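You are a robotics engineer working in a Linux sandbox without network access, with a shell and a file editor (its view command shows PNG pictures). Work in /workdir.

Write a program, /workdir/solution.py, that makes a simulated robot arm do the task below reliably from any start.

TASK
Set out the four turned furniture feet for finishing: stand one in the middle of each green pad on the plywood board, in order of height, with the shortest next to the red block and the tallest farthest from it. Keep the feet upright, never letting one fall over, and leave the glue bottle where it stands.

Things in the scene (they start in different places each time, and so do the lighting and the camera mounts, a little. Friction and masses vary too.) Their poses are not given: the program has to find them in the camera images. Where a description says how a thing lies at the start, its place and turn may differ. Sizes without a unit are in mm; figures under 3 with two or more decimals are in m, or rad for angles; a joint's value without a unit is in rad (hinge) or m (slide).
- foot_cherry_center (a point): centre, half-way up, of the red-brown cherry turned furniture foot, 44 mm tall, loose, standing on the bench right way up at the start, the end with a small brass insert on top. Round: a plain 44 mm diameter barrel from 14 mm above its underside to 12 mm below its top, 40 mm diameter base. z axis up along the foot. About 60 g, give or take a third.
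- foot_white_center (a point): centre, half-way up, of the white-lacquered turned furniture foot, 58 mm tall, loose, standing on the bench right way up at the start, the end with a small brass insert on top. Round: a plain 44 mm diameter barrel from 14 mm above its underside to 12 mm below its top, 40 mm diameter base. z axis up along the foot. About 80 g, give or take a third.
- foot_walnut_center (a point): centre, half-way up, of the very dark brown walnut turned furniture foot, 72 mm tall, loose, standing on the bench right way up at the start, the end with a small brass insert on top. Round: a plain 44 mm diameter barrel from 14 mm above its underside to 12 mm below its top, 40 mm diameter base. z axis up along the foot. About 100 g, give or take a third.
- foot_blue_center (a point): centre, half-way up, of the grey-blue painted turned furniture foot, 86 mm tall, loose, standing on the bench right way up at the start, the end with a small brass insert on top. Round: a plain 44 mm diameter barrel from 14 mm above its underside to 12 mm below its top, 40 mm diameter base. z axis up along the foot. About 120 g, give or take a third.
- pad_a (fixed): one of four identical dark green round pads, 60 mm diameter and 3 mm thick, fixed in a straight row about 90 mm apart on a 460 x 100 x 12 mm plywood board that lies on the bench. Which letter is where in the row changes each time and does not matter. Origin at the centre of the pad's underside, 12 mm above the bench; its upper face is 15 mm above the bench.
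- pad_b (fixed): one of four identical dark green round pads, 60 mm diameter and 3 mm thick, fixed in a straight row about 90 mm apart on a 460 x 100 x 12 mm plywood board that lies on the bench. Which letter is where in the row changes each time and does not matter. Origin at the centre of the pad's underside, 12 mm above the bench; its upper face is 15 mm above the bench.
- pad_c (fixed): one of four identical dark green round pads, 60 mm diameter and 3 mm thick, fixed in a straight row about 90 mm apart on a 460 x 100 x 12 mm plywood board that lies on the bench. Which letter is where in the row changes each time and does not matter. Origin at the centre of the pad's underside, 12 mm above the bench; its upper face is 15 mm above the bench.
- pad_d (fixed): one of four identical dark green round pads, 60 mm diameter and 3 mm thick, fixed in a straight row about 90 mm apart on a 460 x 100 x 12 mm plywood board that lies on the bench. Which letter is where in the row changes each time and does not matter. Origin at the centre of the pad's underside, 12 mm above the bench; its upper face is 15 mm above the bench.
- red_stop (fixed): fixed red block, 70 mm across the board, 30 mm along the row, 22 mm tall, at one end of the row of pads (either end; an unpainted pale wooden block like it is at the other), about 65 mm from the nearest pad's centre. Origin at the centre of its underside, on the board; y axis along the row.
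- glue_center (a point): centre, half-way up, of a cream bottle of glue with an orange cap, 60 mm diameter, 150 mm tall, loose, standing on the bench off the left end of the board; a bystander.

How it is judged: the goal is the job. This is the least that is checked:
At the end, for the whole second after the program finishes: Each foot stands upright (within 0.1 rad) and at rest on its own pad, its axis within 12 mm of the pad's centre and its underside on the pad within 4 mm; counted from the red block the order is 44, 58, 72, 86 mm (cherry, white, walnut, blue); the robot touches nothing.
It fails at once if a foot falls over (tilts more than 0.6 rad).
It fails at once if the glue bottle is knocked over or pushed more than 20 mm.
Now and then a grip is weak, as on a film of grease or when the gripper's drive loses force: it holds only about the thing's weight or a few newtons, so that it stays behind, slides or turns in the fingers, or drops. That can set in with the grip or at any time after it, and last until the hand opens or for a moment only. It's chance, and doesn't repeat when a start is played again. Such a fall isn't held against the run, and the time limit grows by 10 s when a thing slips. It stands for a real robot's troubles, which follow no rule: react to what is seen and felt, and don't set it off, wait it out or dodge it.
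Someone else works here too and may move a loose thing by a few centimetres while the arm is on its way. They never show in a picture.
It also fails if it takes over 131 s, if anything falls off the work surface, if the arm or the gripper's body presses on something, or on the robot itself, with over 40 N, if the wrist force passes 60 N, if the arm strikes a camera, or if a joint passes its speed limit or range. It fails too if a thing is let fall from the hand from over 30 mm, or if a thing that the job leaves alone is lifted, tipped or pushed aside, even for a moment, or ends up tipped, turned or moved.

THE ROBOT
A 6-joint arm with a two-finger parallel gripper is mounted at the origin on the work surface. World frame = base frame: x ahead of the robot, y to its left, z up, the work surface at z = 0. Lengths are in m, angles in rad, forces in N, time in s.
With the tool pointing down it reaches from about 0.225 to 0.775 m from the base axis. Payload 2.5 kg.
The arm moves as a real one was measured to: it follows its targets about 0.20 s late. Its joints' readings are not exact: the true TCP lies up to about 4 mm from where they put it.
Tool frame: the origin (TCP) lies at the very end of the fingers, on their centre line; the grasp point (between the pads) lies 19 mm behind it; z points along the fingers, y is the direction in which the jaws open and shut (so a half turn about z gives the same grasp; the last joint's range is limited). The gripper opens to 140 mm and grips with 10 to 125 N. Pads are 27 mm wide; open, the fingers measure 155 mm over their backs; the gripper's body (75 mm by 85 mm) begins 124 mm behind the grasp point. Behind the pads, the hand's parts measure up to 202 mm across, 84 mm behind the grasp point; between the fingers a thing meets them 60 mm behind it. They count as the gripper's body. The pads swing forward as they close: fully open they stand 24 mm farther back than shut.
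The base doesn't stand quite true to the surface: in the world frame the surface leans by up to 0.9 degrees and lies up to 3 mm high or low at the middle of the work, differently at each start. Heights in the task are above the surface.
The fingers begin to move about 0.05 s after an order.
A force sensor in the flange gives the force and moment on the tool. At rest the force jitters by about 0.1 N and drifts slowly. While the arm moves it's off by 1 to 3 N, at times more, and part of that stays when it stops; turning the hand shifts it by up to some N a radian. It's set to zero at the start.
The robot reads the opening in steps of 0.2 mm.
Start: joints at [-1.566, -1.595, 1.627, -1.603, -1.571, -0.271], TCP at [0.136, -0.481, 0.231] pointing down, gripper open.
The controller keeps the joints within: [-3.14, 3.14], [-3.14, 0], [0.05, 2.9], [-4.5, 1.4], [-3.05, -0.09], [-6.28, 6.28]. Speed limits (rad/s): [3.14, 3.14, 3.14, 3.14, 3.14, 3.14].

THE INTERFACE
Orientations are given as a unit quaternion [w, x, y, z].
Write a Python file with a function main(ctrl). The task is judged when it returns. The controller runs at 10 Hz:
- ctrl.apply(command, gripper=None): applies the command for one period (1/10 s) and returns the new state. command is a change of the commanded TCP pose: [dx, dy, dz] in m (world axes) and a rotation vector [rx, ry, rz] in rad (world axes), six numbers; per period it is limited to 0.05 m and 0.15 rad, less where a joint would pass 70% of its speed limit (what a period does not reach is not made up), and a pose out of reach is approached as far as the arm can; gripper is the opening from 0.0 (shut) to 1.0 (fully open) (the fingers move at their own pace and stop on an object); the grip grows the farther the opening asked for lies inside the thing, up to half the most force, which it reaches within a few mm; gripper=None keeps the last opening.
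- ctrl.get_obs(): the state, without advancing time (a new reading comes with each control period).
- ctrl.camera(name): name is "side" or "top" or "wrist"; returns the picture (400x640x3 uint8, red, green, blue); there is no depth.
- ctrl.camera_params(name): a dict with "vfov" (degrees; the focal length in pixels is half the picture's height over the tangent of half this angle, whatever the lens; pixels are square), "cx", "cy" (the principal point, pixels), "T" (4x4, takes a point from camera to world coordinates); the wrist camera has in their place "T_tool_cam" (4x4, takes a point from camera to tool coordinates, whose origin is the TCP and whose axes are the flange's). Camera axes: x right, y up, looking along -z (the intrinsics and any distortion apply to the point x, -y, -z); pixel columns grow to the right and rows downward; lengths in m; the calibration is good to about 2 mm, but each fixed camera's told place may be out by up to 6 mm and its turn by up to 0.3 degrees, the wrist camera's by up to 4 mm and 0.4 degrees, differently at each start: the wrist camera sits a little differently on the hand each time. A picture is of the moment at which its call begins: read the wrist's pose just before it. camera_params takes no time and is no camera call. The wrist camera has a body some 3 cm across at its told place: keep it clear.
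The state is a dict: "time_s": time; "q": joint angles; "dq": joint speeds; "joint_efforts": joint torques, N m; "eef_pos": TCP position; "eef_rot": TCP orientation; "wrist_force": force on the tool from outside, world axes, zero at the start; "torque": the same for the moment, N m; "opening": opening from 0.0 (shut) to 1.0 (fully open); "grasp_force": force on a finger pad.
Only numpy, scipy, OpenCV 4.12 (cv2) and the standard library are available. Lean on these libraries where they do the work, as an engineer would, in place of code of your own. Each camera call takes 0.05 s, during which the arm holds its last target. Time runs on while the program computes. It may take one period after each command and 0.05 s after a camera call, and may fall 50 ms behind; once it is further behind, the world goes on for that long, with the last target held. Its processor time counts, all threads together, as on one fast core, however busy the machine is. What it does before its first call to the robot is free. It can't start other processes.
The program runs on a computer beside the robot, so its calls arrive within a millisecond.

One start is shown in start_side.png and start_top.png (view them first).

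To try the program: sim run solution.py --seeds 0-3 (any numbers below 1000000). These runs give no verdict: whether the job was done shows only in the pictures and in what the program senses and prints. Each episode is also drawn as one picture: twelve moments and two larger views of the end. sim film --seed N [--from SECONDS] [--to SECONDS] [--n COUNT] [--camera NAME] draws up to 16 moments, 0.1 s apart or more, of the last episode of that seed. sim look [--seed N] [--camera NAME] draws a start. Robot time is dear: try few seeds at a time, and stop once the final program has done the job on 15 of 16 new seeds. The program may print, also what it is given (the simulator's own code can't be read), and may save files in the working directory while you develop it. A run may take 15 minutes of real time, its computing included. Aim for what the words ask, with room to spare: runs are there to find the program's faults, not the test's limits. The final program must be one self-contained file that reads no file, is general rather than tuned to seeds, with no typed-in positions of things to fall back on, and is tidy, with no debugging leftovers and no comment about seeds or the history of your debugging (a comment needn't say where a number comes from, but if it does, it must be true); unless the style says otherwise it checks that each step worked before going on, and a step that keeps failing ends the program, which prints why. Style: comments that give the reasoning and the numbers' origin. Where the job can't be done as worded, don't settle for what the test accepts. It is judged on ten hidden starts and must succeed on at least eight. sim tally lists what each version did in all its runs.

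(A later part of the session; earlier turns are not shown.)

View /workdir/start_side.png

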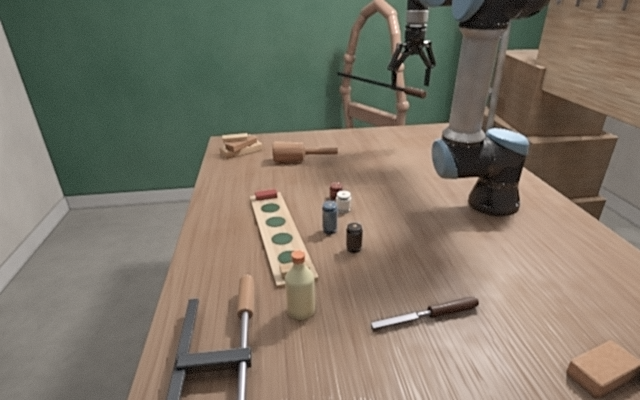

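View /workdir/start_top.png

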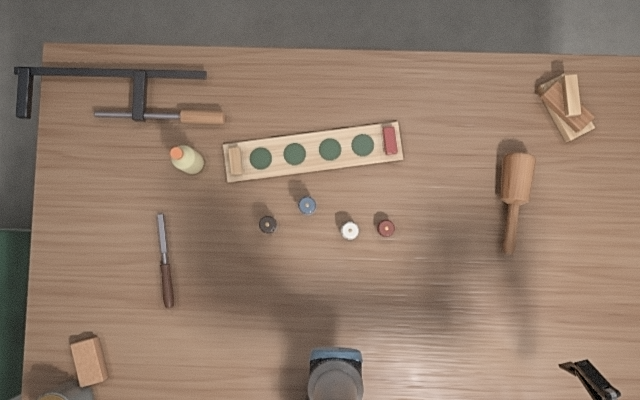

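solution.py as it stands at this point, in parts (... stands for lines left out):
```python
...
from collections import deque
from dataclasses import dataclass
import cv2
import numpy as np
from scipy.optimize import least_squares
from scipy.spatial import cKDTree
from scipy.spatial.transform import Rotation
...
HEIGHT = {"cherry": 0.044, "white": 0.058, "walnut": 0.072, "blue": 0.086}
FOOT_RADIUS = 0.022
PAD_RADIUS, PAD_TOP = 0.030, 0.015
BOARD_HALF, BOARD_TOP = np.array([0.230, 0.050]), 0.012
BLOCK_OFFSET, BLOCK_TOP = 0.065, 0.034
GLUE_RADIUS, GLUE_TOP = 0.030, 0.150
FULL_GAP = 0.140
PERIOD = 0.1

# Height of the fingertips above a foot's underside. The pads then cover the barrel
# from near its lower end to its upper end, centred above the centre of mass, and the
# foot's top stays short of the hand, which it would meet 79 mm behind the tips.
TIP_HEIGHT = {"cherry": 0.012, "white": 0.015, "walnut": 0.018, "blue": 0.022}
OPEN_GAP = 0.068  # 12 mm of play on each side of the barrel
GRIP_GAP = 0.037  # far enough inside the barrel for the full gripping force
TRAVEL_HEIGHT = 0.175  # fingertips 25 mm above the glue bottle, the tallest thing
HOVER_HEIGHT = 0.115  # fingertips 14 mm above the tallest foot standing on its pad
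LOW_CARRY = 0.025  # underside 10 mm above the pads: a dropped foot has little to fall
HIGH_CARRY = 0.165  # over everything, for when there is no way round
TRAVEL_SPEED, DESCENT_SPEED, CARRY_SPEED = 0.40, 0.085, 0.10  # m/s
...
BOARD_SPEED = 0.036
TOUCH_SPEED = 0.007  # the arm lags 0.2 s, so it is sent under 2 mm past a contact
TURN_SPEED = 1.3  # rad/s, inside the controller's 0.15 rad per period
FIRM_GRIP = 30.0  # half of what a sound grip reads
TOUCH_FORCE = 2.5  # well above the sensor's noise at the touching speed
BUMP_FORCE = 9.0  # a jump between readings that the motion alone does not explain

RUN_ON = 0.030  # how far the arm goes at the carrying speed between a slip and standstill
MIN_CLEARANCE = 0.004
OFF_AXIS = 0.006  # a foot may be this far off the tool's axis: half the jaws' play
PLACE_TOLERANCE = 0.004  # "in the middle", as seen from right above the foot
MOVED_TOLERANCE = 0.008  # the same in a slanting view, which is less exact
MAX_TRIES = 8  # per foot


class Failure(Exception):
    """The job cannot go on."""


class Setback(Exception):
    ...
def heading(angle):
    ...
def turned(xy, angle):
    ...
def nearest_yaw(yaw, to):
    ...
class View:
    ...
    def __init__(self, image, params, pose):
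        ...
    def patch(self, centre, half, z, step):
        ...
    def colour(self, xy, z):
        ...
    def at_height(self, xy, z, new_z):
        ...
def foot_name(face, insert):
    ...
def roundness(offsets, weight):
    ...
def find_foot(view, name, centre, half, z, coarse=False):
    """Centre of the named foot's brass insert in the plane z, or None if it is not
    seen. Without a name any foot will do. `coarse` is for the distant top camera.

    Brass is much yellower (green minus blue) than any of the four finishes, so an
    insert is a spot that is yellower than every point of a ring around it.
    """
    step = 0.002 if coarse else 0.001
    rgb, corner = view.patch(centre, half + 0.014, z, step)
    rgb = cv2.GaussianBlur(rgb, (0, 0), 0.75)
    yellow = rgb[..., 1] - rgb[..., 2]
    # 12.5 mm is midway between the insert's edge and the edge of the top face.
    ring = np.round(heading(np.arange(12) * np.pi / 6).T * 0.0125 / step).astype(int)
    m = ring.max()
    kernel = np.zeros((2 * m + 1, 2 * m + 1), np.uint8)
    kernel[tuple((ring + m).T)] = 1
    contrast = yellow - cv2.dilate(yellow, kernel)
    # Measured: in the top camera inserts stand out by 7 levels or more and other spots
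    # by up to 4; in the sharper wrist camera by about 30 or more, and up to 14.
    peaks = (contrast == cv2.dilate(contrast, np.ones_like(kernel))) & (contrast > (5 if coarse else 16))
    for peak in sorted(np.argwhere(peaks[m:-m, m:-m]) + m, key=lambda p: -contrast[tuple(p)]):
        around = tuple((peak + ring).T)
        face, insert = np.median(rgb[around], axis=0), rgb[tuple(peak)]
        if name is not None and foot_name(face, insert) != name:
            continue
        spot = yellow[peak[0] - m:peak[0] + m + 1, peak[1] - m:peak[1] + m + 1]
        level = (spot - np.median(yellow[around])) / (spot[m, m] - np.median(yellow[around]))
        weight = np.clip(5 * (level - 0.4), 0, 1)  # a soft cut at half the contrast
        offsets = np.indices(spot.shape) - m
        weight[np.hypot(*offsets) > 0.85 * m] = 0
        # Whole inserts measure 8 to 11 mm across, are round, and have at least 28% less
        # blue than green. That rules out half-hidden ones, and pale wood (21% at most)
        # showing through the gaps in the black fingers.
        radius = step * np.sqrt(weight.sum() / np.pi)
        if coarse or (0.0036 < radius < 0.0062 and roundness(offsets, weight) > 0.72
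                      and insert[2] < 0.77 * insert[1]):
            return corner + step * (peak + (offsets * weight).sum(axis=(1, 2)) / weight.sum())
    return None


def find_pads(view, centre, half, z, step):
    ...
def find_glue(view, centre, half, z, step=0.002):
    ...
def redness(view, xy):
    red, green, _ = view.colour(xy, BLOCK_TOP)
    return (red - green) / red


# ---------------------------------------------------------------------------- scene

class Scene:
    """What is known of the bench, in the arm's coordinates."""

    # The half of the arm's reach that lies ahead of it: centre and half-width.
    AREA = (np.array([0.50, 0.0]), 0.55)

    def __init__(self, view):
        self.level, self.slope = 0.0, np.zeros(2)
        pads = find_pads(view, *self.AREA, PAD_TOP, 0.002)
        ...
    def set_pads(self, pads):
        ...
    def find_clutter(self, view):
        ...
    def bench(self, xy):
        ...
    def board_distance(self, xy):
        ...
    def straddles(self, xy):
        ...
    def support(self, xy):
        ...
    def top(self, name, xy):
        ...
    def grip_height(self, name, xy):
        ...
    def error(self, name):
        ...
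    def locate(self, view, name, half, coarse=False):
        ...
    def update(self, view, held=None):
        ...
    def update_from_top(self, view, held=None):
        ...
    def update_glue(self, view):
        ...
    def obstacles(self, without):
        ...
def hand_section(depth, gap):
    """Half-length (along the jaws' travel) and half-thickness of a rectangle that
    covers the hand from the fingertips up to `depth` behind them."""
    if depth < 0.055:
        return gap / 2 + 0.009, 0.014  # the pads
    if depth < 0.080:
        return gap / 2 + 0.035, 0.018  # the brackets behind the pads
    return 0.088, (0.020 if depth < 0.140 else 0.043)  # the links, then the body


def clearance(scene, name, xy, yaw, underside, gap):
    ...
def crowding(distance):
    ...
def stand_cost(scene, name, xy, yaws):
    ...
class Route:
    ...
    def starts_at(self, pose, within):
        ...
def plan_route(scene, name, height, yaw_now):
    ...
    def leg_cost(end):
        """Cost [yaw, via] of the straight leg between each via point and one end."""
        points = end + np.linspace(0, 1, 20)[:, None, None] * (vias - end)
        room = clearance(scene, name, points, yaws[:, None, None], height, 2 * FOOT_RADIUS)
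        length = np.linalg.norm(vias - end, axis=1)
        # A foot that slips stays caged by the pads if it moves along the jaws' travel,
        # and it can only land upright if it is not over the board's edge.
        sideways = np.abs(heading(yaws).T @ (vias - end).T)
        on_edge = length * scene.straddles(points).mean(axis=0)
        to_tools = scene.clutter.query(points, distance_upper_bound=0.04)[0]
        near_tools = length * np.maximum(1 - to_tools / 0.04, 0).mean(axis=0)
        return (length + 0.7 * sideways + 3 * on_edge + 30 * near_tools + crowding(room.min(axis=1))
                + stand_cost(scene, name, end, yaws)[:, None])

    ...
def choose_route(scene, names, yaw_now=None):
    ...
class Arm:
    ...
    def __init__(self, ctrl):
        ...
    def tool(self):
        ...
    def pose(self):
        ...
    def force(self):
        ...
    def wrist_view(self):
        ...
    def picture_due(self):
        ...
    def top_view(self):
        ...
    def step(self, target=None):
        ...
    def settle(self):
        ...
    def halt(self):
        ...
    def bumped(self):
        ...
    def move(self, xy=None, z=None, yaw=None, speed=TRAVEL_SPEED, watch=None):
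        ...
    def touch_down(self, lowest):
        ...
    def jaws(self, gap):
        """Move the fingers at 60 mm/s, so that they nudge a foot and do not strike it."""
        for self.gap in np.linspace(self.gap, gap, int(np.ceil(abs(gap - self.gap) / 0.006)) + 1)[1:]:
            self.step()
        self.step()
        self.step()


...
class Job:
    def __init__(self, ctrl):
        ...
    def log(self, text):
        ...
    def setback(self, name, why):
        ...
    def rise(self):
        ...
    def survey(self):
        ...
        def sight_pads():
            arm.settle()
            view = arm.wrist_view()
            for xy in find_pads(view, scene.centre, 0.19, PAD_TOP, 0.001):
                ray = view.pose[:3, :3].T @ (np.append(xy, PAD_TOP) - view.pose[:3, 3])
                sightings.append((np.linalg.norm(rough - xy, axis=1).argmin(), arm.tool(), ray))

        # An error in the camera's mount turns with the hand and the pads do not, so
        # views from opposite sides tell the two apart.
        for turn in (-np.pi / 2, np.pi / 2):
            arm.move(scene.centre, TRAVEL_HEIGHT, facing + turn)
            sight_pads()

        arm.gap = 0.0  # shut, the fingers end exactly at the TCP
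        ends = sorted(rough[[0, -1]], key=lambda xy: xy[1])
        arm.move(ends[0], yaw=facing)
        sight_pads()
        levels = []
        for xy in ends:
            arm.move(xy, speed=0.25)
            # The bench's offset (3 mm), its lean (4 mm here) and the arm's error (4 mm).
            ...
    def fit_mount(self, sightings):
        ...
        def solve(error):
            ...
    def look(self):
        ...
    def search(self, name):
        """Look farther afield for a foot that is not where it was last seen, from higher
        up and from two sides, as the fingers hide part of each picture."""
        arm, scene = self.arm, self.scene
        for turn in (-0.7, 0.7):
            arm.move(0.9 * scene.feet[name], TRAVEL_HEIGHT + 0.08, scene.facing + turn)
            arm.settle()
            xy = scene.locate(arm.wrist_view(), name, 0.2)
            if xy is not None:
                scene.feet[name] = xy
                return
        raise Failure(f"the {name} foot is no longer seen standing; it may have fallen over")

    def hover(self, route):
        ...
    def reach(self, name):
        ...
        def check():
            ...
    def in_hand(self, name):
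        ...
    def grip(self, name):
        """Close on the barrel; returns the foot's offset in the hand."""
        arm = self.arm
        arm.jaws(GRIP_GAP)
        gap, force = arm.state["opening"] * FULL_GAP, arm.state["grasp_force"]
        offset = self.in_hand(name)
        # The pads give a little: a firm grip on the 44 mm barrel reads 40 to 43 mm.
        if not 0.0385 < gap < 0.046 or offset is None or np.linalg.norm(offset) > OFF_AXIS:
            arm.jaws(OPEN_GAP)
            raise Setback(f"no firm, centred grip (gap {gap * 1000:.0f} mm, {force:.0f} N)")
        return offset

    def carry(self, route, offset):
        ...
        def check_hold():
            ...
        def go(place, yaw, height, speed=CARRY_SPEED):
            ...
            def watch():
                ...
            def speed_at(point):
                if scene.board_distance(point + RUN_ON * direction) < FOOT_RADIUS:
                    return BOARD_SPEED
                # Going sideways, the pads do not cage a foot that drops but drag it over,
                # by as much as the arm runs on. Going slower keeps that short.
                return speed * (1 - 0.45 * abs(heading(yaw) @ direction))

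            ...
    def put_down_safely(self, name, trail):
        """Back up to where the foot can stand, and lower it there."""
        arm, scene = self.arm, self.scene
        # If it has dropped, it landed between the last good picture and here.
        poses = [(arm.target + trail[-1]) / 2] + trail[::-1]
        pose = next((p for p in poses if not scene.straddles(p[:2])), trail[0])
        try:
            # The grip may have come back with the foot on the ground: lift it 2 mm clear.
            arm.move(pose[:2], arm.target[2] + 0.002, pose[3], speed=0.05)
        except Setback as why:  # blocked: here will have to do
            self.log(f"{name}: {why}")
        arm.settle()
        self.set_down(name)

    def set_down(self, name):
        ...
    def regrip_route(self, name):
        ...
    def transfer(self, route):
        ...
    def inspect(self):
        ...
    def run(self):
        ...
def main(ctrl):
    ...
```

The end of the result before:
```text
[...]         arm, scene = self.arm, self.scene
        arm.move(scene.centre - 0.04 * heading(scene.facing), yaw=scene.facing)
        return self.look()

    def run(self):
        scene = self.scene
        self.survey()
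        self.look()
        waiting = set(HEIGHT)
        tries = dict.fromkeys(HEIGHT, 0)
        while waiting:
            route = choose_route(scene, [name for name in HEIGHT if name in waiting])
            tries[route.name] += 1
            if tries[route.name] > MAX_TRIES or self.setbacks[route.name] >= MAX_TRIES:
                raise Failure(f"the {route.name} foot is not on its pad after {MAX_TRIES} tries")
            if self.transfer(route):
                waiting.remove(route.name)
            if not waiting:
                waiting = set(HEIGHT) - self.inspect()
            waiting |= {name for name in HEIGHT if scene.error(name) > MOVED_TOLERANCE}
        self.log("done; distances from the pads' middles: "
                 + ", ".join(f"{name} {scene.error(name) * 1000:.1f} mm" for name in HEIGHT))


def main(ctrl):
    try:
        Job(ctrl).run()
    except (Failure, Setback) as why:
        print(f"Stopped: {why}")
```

```bash
cd /workdir; python3 - <<'E'
s=open('solution.py').read()
def rep(a,b):
    global s
    assert s.count(a)==1,a
    s=s.replace(a,b)
rep('''    # Measured: in the top camera inserts stand out by 7 levels or more and other spots
    # by up to 4; in the sharper wrist camera by about 30 or more, and up to 14.''','''    # Measured: in the top camera's first picture inserts stand out by 7 levels or more
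    # and other spots by up to 4; in the sharper wrist camera inserts by about 30 or more.''')
rep("foot's underside. The pads then cover the barrel","foot's underside. The jaws then cover the barrel")
rep("The pads give a little","The fingers give a little")
rep("the pads do not cage","the jaws do not cage")
rep("stays caged by the pads if it moves along the jaws' travel,","stays caged by the jaws if it moves along their line of travel,")
rep("# the pads\n","# the finger pads\n")
rep("# the brackets behind the pads","# the brackets behind them")
rep("    # The half of the arm's reach that lies ahead of it: centre and half-width.","    # The square of bench ahead of the arm that is searched: centre and half-width.")
rep("MIN_CLEARANCE = 0.004","MIN_CLEARANCE = 0.004  # about the error in the things' places; routes seek 25 mm")
rep("PERIOD = 0.1","PERIOD = 0.1  # s")
rep("MAX_TRIES = 8  # per foot","MAX_TRIES = 8  # per foot; weak grips come by chance, so a few in a row mean no fault")
rep('''        for self.gap in np.linspace(self.gap, gap, int(np.ceil(abs(gap - self.gap) / 0.006)) + 1)[1:]:
            self.step()
        self.step()
        self.step()
''','''        steps = int(np.ceil(abs(gap - self.gap) / 0.006))
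        for order in [*np.linspace(self.gap, gap, steps + 1)[1:], gap, gap]:  # two more to settle
            self.gap = order
            self.step()
''')
rep("Move the fingers at 60 mm/s,","Move the fingers at up to 60 mm/s,")
rep("            # The bench's offset (3 mm), its lean (4 mm here) and the arm's error (4 mm).","            # Stop short by the bench's offset (3 mm), lean (4 mm here) and the arm's error (4 mm).")
rep('''        """Back up to where the foot can stand, and lower it there."""
        arm, scene = self.arm, self.scene
''','''        """Back up to where the foot can stand and the jaws can open, and lower it there."""
        arm, scene = self.arm, self.scene

        def safe(pose):
            room = clearance(scene, name, pose[:2], pose[3], scene.support(pose[:2]), OPEN_GAP)
            return room > 0 and not scene.straddles(pose[:2])

''')
rep("pose = next((p for p in poses if not scene.straddles(p[:2])), trail[0])","pose = next(filter(safe, poses), trail[0])")
rep('''pose[3], speed=0.05)
        except''','''pose[3], speed=0.05)
            # From a high carry it is too far to creep.
            arm.move(z=min(arm.target[2], scene.grip_height(name, pose[:2]) + 2 * LOW_CARRY), speed=0.05)
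        except''')
rep('''            arm.move(0.9 * scene.feet[name], TRAVEL_HEIGHT + 0.08, scene.facing + turn)''','''            yaw = scene.facing + turn
            arm.move(scene.feet[name] - 0.05 * heading(yaw), TRAVEL_HEIGHT + 0.08, yaw)''')
open('solution.py','w').write(s)
E
sed -n 310,580p solution.py; time sim run solution.py --seeds 100-103
```

```text
        return None if xy is None else view.at_height(xy, z, self.top(name, xy))

    def update(self, view, held=None):
        """Take over the places of the feet that a wrist view shows, and return their names."""
        seen = set()
        for name in HEIGHT:
            xy = None if name == held else self.locate(view, name, 0.07)
            if xy is not None:
                seen.add(name)
                self.feet[name] = xy
        return seen

    def update_from_top(self, view, held=None):
        """Follow things that someone has moved. The top view is coarse and often shows
        the arm, so it is only believed if a foot is well away from its known place and
        that place is seen to be bare: wood and pads are yellowish, the arm is not."""
        for name, last in self.feet.items():
            xy = None if name == held else self.locate(view, name, 0.07, coarse=True)
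            if xy is not None and np.linalg.norm(xy - last) > 0.012:
                behind = last - 0.02 * (xy - last) / np.linalg.norm(xy - last)
                _, green, blue = view.colour(behind, self.top(name, last))
                if green - blue > 12:
                    self.feet[name] = xy
        self.update_glue(view)

    def update_glue(self, view):
        xy = find_glue(view, self.glue, 0.08, self.bench(self.glue) + GLUE_TOP)
        if xy is not None:
            self.glue = xy

    def obstacles(self, without):
        """Everything but one foot as upright cylinders: (xy, radius, top above the bench)."""
        things = [(xy, FOOT_RADIUS, self.support(xy) + HEIGHT[name])
                  for name, xy in self.feet.items() if name != without]
        things.append((self.glue, GLUE_RADIUS, GLUE_TOP))
        for pad, side in ((self.pads["cherry"], -1), (self.pads["blue"], 1)):
            block = pad + side * BLOCK_OFFSET * self.along
            things += [(block + k * self.across, 0.019, BLOCK_TOP) for k in (-0.024, 0, 0.024)]
        return things


# ------------------------------------------------------------------------- planning

def hand_section(depth, gap):
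    """Half-length (along the jaws' travel) and half-thickness of a rectangle that
    covers the hand from the fingertips up to `depth` behind them."""
    if depth < 0.055:
        return gap / 2 + 0.009, 0.014  # the finger pads
    if depth < 0.080:
        return gap / 2 + 0.035, 0.018  # the brackets behind them
    return 0.088, (0.020 if depth < 0.140 else 0.043)  # the links, then the body


def clearance(scene, name, xy, yaw, underside, gap):
    """Least distance from the hand and the foot in it to anything else, when the
    foot's underside is that far above the bench. xy and yaw may be arrays."""
    margin = 0.006  # for the errors in height
    tips = underside + TIP_HEIGHT[name]
    cos, sin = np.cos(yaw), np.sin(yaw)
    least = np.full(np.broadcast(xy[..., 0], yaw).shape, 0.1)
    for centre, radius, top in scene.obstacles(name):
        dx, dy = centre[0] - xy[..., 0], centre[1] - xy[..., 1]
        if top + margin > underside:
            # A foot that stands right against something may leave, if it comes no closer.
            now = np.linalg.norm(centre - scene.feet[name]) - MIN_CLEARANCE - 0.001
            least = np.minimum(least, np.hypot(dx, dy) - min(radius + FOOT_RADIUS, now))
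        if top + margin > tips:
            length, thickness = hand_section(top + margin - tips, gap)
            distance = np.hypot(np.maximum(np.abs(dx * cos + dy * sin) - thickness, 0),
                                np.maximum(np.abs(dy * cos - dx * sin) - length, 0))
            least = np.minimum(least, distance - radius)
    return least


def crowding(distance):
    """Cost, in metres of detour, of coming this close to something."""
    return np.where(distance < MIN_CLEARANCE, np.inf, (np.maximum(0.025 - distance, 0) / 0.02) ** 2)


def stand_cost(scene, name, xy, yaws):
    """Cost of each yaw for reaching down round a foot at xy with the jaws open."""
    support = scene.support(xy)
    cost = 2 * crowding(clearance(scene, name, xy, yaws, support, OPEN_GAP))
    if support == 0:
        length, thickness = hand_section(0, OPEN_GAP)
        corners = xy + np.array([[turned((u, v), yaw) for u in (-thickness, thickness)
                                  for v in (-length, length)] for yaw in yaws])
        cost += np.maximum(0.025 - scene.clutter.query(corners)[0], 0).sum(axis=1) * 30
        if TIP_HEIGHT[name] < BOARD_TOP + 0.005:
            cost += np.maximum(0.010 - scene.board_distance(corners).min(axis=1), 0) * 100
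    return cost


@dataclass
class Route:
    """Grip at pick_yaw, go straight to `via`, turn to place_yaw, go straight to the pad."""
    name: str
    start: np.ndarray
    pick_yaw: float
    via: np.ndarray
    place_yaw: float
    height: float
    cost: float

    def starts_at(self, pose, within):
        return np.linalg.norm(self.start - pose[:2]) < within and abs(np.sin(self.pick_yaw - pose[3])) < 0.01


def plan_route(scene, name, height, yaw_now):
    """The cheapest route to the foot's pad at this height; its cost is inf if none is free."""
    start, goal = scene.feet[name], scene.pads[name]
    yaws = np.arange(12) * np.pi / 12
    low, high = np.minimum(start, goal) - (0.12, 0.06), np.maximum(start, goal) + (0.0, 0.06)
    vias = np.vstack([start, goal, np.mgrid[low[0]:high[0]:0.025, low[1]:high[1]:0.025].reshape(2, -1).T])
    vias = vias[np.linalg.norm(vias, axis=1) > 0.27]  # inside 0.225 m the arm cannot reach

    def leg_cost(end):
        """Cost [yaw, via] of the straight leg between each via point and one end."""
        points = end + np.linspace(0, 1, 20)[:, None, None] * (vias - end)
        room = clearance(scene, name, points, yaws[:, None, None], height, 2 * FOOT_RADIUS)
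        length = np.linalg.norm(vias - end, axis=1)
        # A foot that slips stays caged by the jaws if it moves along their line of travel,
        # and it can only land upright if it is not over the board's edge.
        sideways = np.abs(heading(yaws).T @ (vias - end).T)
        on_edge = length * scene.straddles(points).mean(axis=0)
        to_tools = scene.clutter.query(points, distance_upper_bound=0.04)[0]
        near_tools = length * np.maximum(1 - to_tools / 0.04, 0).mean(axis=0)
        return (length + 0.7 * sideways + 3 * on_edge + 30 * near_tools + crowding(room.min(axis=1))
                + stand_cost(scene, name, end, yaws)[:, None])

    turn = np.abs((yaws[:, None] - yaws + np.pi / 2) % np.pi - np.pi / 2)[..., None]
    turning_room = clearance(scene, name, vias, yaws[:, None], height, 2 * FOOT_RADIUS).min(axis=0)
    turn_cost = np.where(turn > 0, 0.03 + 0.05 * turn + crowding(turning_room), 0)
    cost = leg_cost(start)[:, None] + leg_cost(goal)[None] + turn_cost
    if yaw_now is not None:  # a near tie is no reason to turn the hand again
        cost = cost + 0.05 * (np.abs(np.sin(yaws - yaw_now)) > 0.01)[:, None, None]
    pick, place, via = np.unravel_index(cost.argmin(), cost.shape)
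    return Route(name, start, yaws[pick], vias[via], yaws[place], height, cost.min())


def choose_route(scene, names, yaw_now=None):
    """The easiest foot goes first, which also clears the way for the others."""
    for height in (LOW_CARRY, HIGH_CARRY):
        route = min((plan_route(scene, name, height, yaw_now) for name in names), key=lambda r: r.cost)
        if np.isfinite(route.cost):
            return route
    raise Setback(f"there is no room for the fingers at either end of the way ({', '.join(names)})")


# ------------------------------------------------------------------------------ arm

class Arm:
    """Moves the downward-pointing tool and takes the pictures."""

    def __init__(self, ctrl):
        self.ctrl = ctrl
        self.state = ctrl.get_obs()
        self.target = self.pose()
        self.gap = FULL_GAP
        self.wrist = ctrl.camera_params("wrist")
        self.mount = np.array(self.wrist["T_tool_cam"])
        self.top_shift = np.zeros(2)  # correction to the top camera's told place
        self.forces = deque([self.force()], maxlen=10)
        self.last_pictured = self.state
        self.top_pictured_at = self.target[:2]

    def tool(self):
        matrix = np.eye(4)
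        matrix[:3, :3] = Rotation.from_quat(self.state["eef_rot"], scalar_first=True).as_matrix()
        matrix[:3, 3] = self.state["eef_pos"]
        return matrix

    def pose(self):
        tool = self.tool()
        return np.array([*tool[:3, 3], np.arctan2(tool[1, 0], tool[0, 0])])

    def force(self):
        return np.array(self.state["wrist_force"])

    def wrist_view(self):
        self.last_pictured = self.state = self.ctrl.get_obs()
        return View(self.ctrl.camera("wrist"), self.wrist, self.tool() @ self.mount)

    def picture_due(self):
        """A picture holds the arm up for 0.05 s, so unless it is moving across the
        bench, one in every second period will do."""
        moved = np.subtract(self.state["eef_pos"], self.last_pictured["eef_pos"])[:2]
        return np.linalg.norm(moved) > 0.002 or self.state["time_s"] - self.last_pictured["time_s"] > 0.2

    def top_view(self):
        params = self.ctrl.camera_params("top")
        view = View(self.ctrl.camera("top"), params, params["T"])
        view.pose[:2, 3] += self.top_shift
        self.top_pictured_at = self.target[:2]
        return view

    def step(self, target=None):
        """One control period towards the target, or holding the last one."""
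        change = np.zeros(4) if target is None else target - self.target
        self.state = self.ctrl.apply([*change[:3], 0, 0, change[3]], self.gap / FULL_GAP)
        self.target = self.target + change
        self.forces.append(self.force())

    def settle(self):
        """Wait for the lagging arm to arrive."""
        for _ in range(8):
            self.step()
            if np.abs(self.state["dq"]).max() < 0.01:
                return

    def halt(self):
        """Stop short by taking back the part of the motion the arm has yet to make."""
        self.step(np.array([*self.state["eef_pos"], self.target[3]]))

    def bumped(self):
        """Has the force just jumped away from its recent level? A jump back is a relief."""
        *earlier, before, now = self.forces
        level = np.median([*earlier, before], axis=0)
        return (np.linalg.norm(now - before) > BUMP_FORCE
                and np.linalg.norm(now - level) > np.linalg.norm(before - level))

    def move(self, xy=None, z=None, yaw=None, speed=TRAVEL_SPEED, watch=None):
        """Go in a straight line, easing in and out. `speed` is a number or a function
        of the place. `watch` is called after every period; it and a bump stop the arm
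        by raising a Setback."""
        start = self.target.copy()
        way = np.array([*(start[:2] if xy is None else xy), start[2] if z is None else z,
                        start[3] if yaw is None else yaw]) - start
        if np.abs(way).max() < 0.001:
            return
        period = PERIOD if watch is None else PERIOD + 0.05  # a watcher takes pictures
        pace = []  # the share of the way covered in each period
        while sum(pace) < 1:
            limit = speed((start + sum(pace) * way)[:2]) if callable(speed) else speed
            pace.append(1 / max(np.linalg.norm(way[:3]) / (limit * period), abs(way[3]) / (TURN_SPEED * PERIOD)))
        pace = np.convolve(pace, np.ones(3 if watch else 4))
        try:
            for share in np.cumsum(pace) / pace.sum():
                self.step(start + share * way)
                if self.bumped():
                    raise Setback("the hand bumped into something")
                if watch:
                    watch()
        except Setback:
            self.halt()
            raise

    def touch_down(self, lowest):
        """Creep down until something is felt, and return that height; None if nothing
        is met above `lowest`. The force is compared with its level just before,
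        because the sensor's zero wanders."""
        readings = [self.force()[2]]
        while self.state["eef_pos"][2] > lowest and self.target[2] > lowest - 0.004:
            self.step(self.target - (0, 0, TOUCH_SPEED * PERIOD, 0))
            if self.force()[2] - np.median(readings[-8:]) > TOUCH_FORCE:
                height = self.state["eef_pos"][2]
                self.step(self.target + (0, 0, height - self.target[2] + 0.0003, 0))  # ease the pressure
                self.step()
                return height
            readings.append(self.force()[2])
        self.halt()
        return None

    def jaws(self, gap):
        """Move the fingers at up to 60 mm/s, so that they nudge a foot and do not strike it."""
        steps = int(np.ceil(abs(gap - self.gap) / 0.006))
        for order in [*np.linspace(self.gap, gap, steps + 1)[1:], gap, gap]:  # two more to settle
            self.gap = order
            self.step()


seed 100: ran (94.96 s, 0.06 s of it while the program computed)
  peaks (forces smoothed over 0.04 s; joint_speed as a share of its limit): {'wrist_N': 16.74, 'joint_speed': 0.5}
  printed:
      18.2 s  surveyed: 13 sightings agree to 0.2 mm, bench at +1.4 mm
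      24.7 s  white: no firm, centred grip (gap 44 mm, 8 N)
      35.8 s  white: placed
      53.4 s  blue: placed
      71.9 s  cherry: placed
      91.1 s  walnut: placed
      93.6 s  done; distances from the pads' middles: cherry 0.4 mm, white 0.4 mm, walnut 0.4 mm, blue 1.0 mm
seed 101: ran (96.77 s, 0.07 s of it while the program computed)
  peaks (forces smoothed over 0.04 s; joint_speed as a share of its limit): {'wrist_N': 15.05, 'joint_speed': 0.6}
  printed:
      17.7 s  surveyed: 14 sightings agree to 0.2 mm, bench at +2.7 mm
      24.5 s  white: no firm, centred grip (gap 44 mm, 3 N)
      34.5 s  white: placed
      40.7 s  walnut: no firm, centred grip (gap 44 mm, 10 N)
      42.5 s  walnut: no firm, centred grip (gap 44 mm, 9 N)
      55.8 s  walnut: placed
      74.1 s  blue: placed
      93.2 s  cherry: placed
      95.4 s  done; distances from the pads' middles: cherry 2.0 mm, white 1.3 mm, walnut 1.7 mm, blue 2.1 mm
seed 102: ran (90.26 s, 0.11 s of it while the program computed)
  peaks (forces smoothed over 0.04 s; joint_speed as a share of its limit): {'wrist_N': 15.75, 'joint_speed': 0.56}; upsets: ['foot_cherry was moved 26 mm at 13.9 s']
  printed:
      18.2 s  surveyed: 14 sightings agree to 0.2 mm, bench at +1.6 mm
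      32.4 s  blue: placed
      46.1 s  walnut: placed
      52.1 s  cherry: no firm, centred grip (gap 43 mm, 10 N)
      63.3 s  cherry: placed
      86.2 s  white: placed
      88.9 s  done; distances from the pads' middles: cherry 0.9 mm, white 0.9 mm, walnut 1.0 mm, blue 1.4 mm
seed 103: ran (88.25 s, 0.05 s of it while the program computed)
  peaks (forces smoothed over 0.04 s; joint_speed as a share of its limit): {'wrist_N': 14.47, 'joint_speed': 0.5}; upsets: ['foot_cherry was moved 18 mm at 1.2 s']
  printed:
      18.1 s  surveyed: 14 sightings agree to 0.1 mm, bench at +0.9 mm
      33.0 s  cherry: placed
      38.8 s  white: no firm, centred grip (gap 44 mm, 6 N)
      49.0 s  white: placed
      64.8 s  walnut: placed
      71.0 s  blue: no firm, centred grip (gap 44 mm, 14 N)
      84.6 s  blue: placed
      86.9 s  done; distances from the pads' middles: cherry 0.9 mm, white 1.6 mm, walnut 1.0 mm, blue 2.7 mm
seed 100 drawn, picture: /workdir/pics/film_19_100.png
seed 101 drawn, picture: /workdir/pics/film_19_101.png
seed 102 drawn, picture: /workdir/pics/film_19_102.png
seed 103 drawn, picture: /workdir/pics/film_19_103.png
4 run

real	4m49.674s
user	0m0.040s
sys	0m0.009s
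```

```bash
cd /workdir; sim run solution.py --seeds 104-107; sim run solution.py --seeds 108-111
```

```text
seed 104: ran (88.0 s)
  peaks (forces smoothed over 0.04 s; joint_speed as a share of its limit): {'wrist_N': 17.7, 'joint_speed': 0.54}
  printed:
      18.1 s  surveyed: 14 sightings agree to 0.2 mm, bench at +1.1 mm
      36.0 s  cherry: placed
      51.2 s  walnut: placed
      67.1 s  white: placed
      84.5 s  blue: placed
      86.7 s  done; distances from the pads' middles: cherry 0.9 mm, white 1.0 mm, walnut 0.8 mm, blue 1.6 mm
seed 105: ran (1.65 s)
  peaks (forces smoothed over 0.04 s; joint_speed as a share of its limit): {'wrist_N': 0.03, 'joint_speed': 0.0}
  printed:
    Stopped: the glue bottle is not seen
seed 106: ran (94.0 s)
  peaks (forces smoothed over 0.04 s; joint_speed as a share of its limit): {'wrist_N': 16.73, 'joint_speed': 0.55}
  printed:
      17.7 s  surveyed: 13 sightings agree to 0.4 mm, bench at +2.3 mm
      32.1 s  white: placed
      37.8 s  walnut: no firm, centred grip (gap 43 mm, 29 N)
      44.1 s  walnut: the grip weakened or it slipped
      54.9 s  walnut: placed
      71.7 s  cherry: placed
      90.5 s  blue: placed
      92.7 s  done; distances from the pads' middles: cherry 2.8 mm, white 1.5 mm, walnut 0.9 mm, blue 1.0 mm
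seed 107: ran (97.32 s, 0.07 s of it while the program computed)
  peaks (forces smoothed over 0.04 s; joint_speed as a share of its limit): {'wrist_N': 16.92, 'joint_speed': 0.58}
  printed:
      17.9 s  surveyed: 13 sightings agree to 0.2 mm, bench at +2.3 mm
      32.9 s  white: placed
      47.6 s  walnut: placed
      60.3 s  cherry: the grip weakened or it slipped
      77.0 s  cherry: placed
      93.9 s  blue: placed
      96.0 s  done; distances from the pads' middles: cherry 1.4 mm, white 0.7 mm, walnut 1.1 mm, blue 1.0 mm
seed 104 drawn, picture: /workdir/pics/film_23_104.png
seed 105 drawn, picture: /workdir/pics/film_23_105.png
seed 106 drawn, picture: /workdir/pics/film_23_106.png
seed 107 drawn, picture: /workdir/pics/film_23_107.png
4 run
seed 108: ran (90.3 s, 0.05 s of it while the program computed)
  peaks (forces smoothed over 0.04 s; joint_speed as a share of its limit): {'wrist_N': 12.15, 'joint_speed': 0.44}; upsets: ['foot_cherry was moved 27 mm at 2.0 s']
  printed:
      16.2 s  surveyed: 13 sightings agree to 0.2 mm, bench at +7.3 mm
      33.4 s  cherry: placed
      51.0 s  walnut: placed
      68.0 s  white: placed
      86.8 s  blue: placed
      89.0 s  done; distances from the pads' middles: cherry 2.4 mm, white 0.9 mm, walnut 2.7 mm, blue 0.8 mm
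seed 109: ran (86.91 s, 0.06 s of it while the program computed)
  peaks (forces smoothed over 0.04 s; joint_speed as a share of its limit): {'wrist_N': 13.97, 'joint_speed': 0.58}
  printed:
      16.9 s  surveyed: 13 sightings agree to 0.1 mm, bench at +6.2 mm
      32.5 s  white: placed
      47.7 s  blue: placed
      64.7 s  cherry: placed
      82.8 s  walnut: placed
      85.6 s  done; distances from the pads' middles: cherry 0.8 mm, white 0.2 mm, walnut 1.9 mm, blue 1.6 mm
seed 110: ran (80.51 s, 0.06 s of it while the program computed)
  peaks (forces smoothed over 0.04 s; joint_speed as a share of its limit): {'wrist_N': 14.06, 'joint_speed': 0.54}
  printed:
      17.0 s  surveyed: 16 sightings agree to 0.3 mm, bench at +5.1 mm
      31.7 s  cherry: placed
      46.5 s  walnut: placed
      61.1 s  blue: placed
      77.5 s  white: placed
      79.2 s  done; distances from the pads' middles: cherry 0.1 mm, white 1.4 mm, walnut 2.0 mm, blue 2.1 mm
seed 111: ran (88.06 s, 0.06 s of it while the program computed)
  peaks (forces smoothed over 0.04 s; joint_speed as a share of its limit): {'wrist_N': 13.94, 'joint_speed': 0.54}
  printed:
      16.9 s  surveyed: 13 sightings agree to 0.2 mm, bench at +5.4 mm
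      33.2 s  blue: placed
      49.3 s  white: placed
      65.8 s  walnut: placed
      84.5 s  cherry: placed
      86.7 s  done; distances from the pads' middles: cherry 1.8 mm, white 0.5 mm, walnut 0.2 mm, blue 0.7 mm
seed 108 drawn, picture: /workdir/pics/film_27_108.png
seed 109 drawn, picture: /workdir/pics/film_27_109.png
seed 110 drawn, picture: /workdir/pics/film_27_110.png
seed 111 drawn, picture: /workdir/pics/film_27_111.png
4 run
```

```bash
cd /workdir; time (for s in 105 $(seq 200 399); do f=$(sim look --seed $s --camera top | awk '{print $2}'); mv $f looks/top_$s.png; done)
cat > t11.py <<'E'
from solution import *; import pickle,glob
np.set_printoptions(precision=3,suppress=True,linewidth=200)
P,L=pickle.load(open('d/probe.pkl','rb')); bad=[]
for f in sorted(glob.glob('looks/*.png')):
    im=cv2.imread(f)[...,::-1].copy(); v=View(im,P['top'],P['top']['T'])
    try: sc=Scene(v)
    except Setback as e: print(f,e); bad.append(im[...,::-1])
if bad:
    bad=bad[:9]
    while len(bad)%3: bad.append(bad[0]*0)
    cv2.imwrite('m.png',np.vstack([np.hstack(bad[i:i+3]) for i in range(0,len(bad),3)]))
E
python3 t11.py
```

View /workdir/m.png

```text
looks/top_242.png the glue bottle is not seen
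looks/top_243.png the cherry foot is not seen
looks/top_292.png the red block cannot be told from the pale one
looks/top_318.png the glue bottle is not seen
looks/top_366.png 5 green pads are seen instead of 4
looks/top_382.png the glue bottle is not seen
looks/top_394.png the red block cannot be told from the pale one

real	10m10.671s
user	0m9.843s
sys	0m3.886s
```

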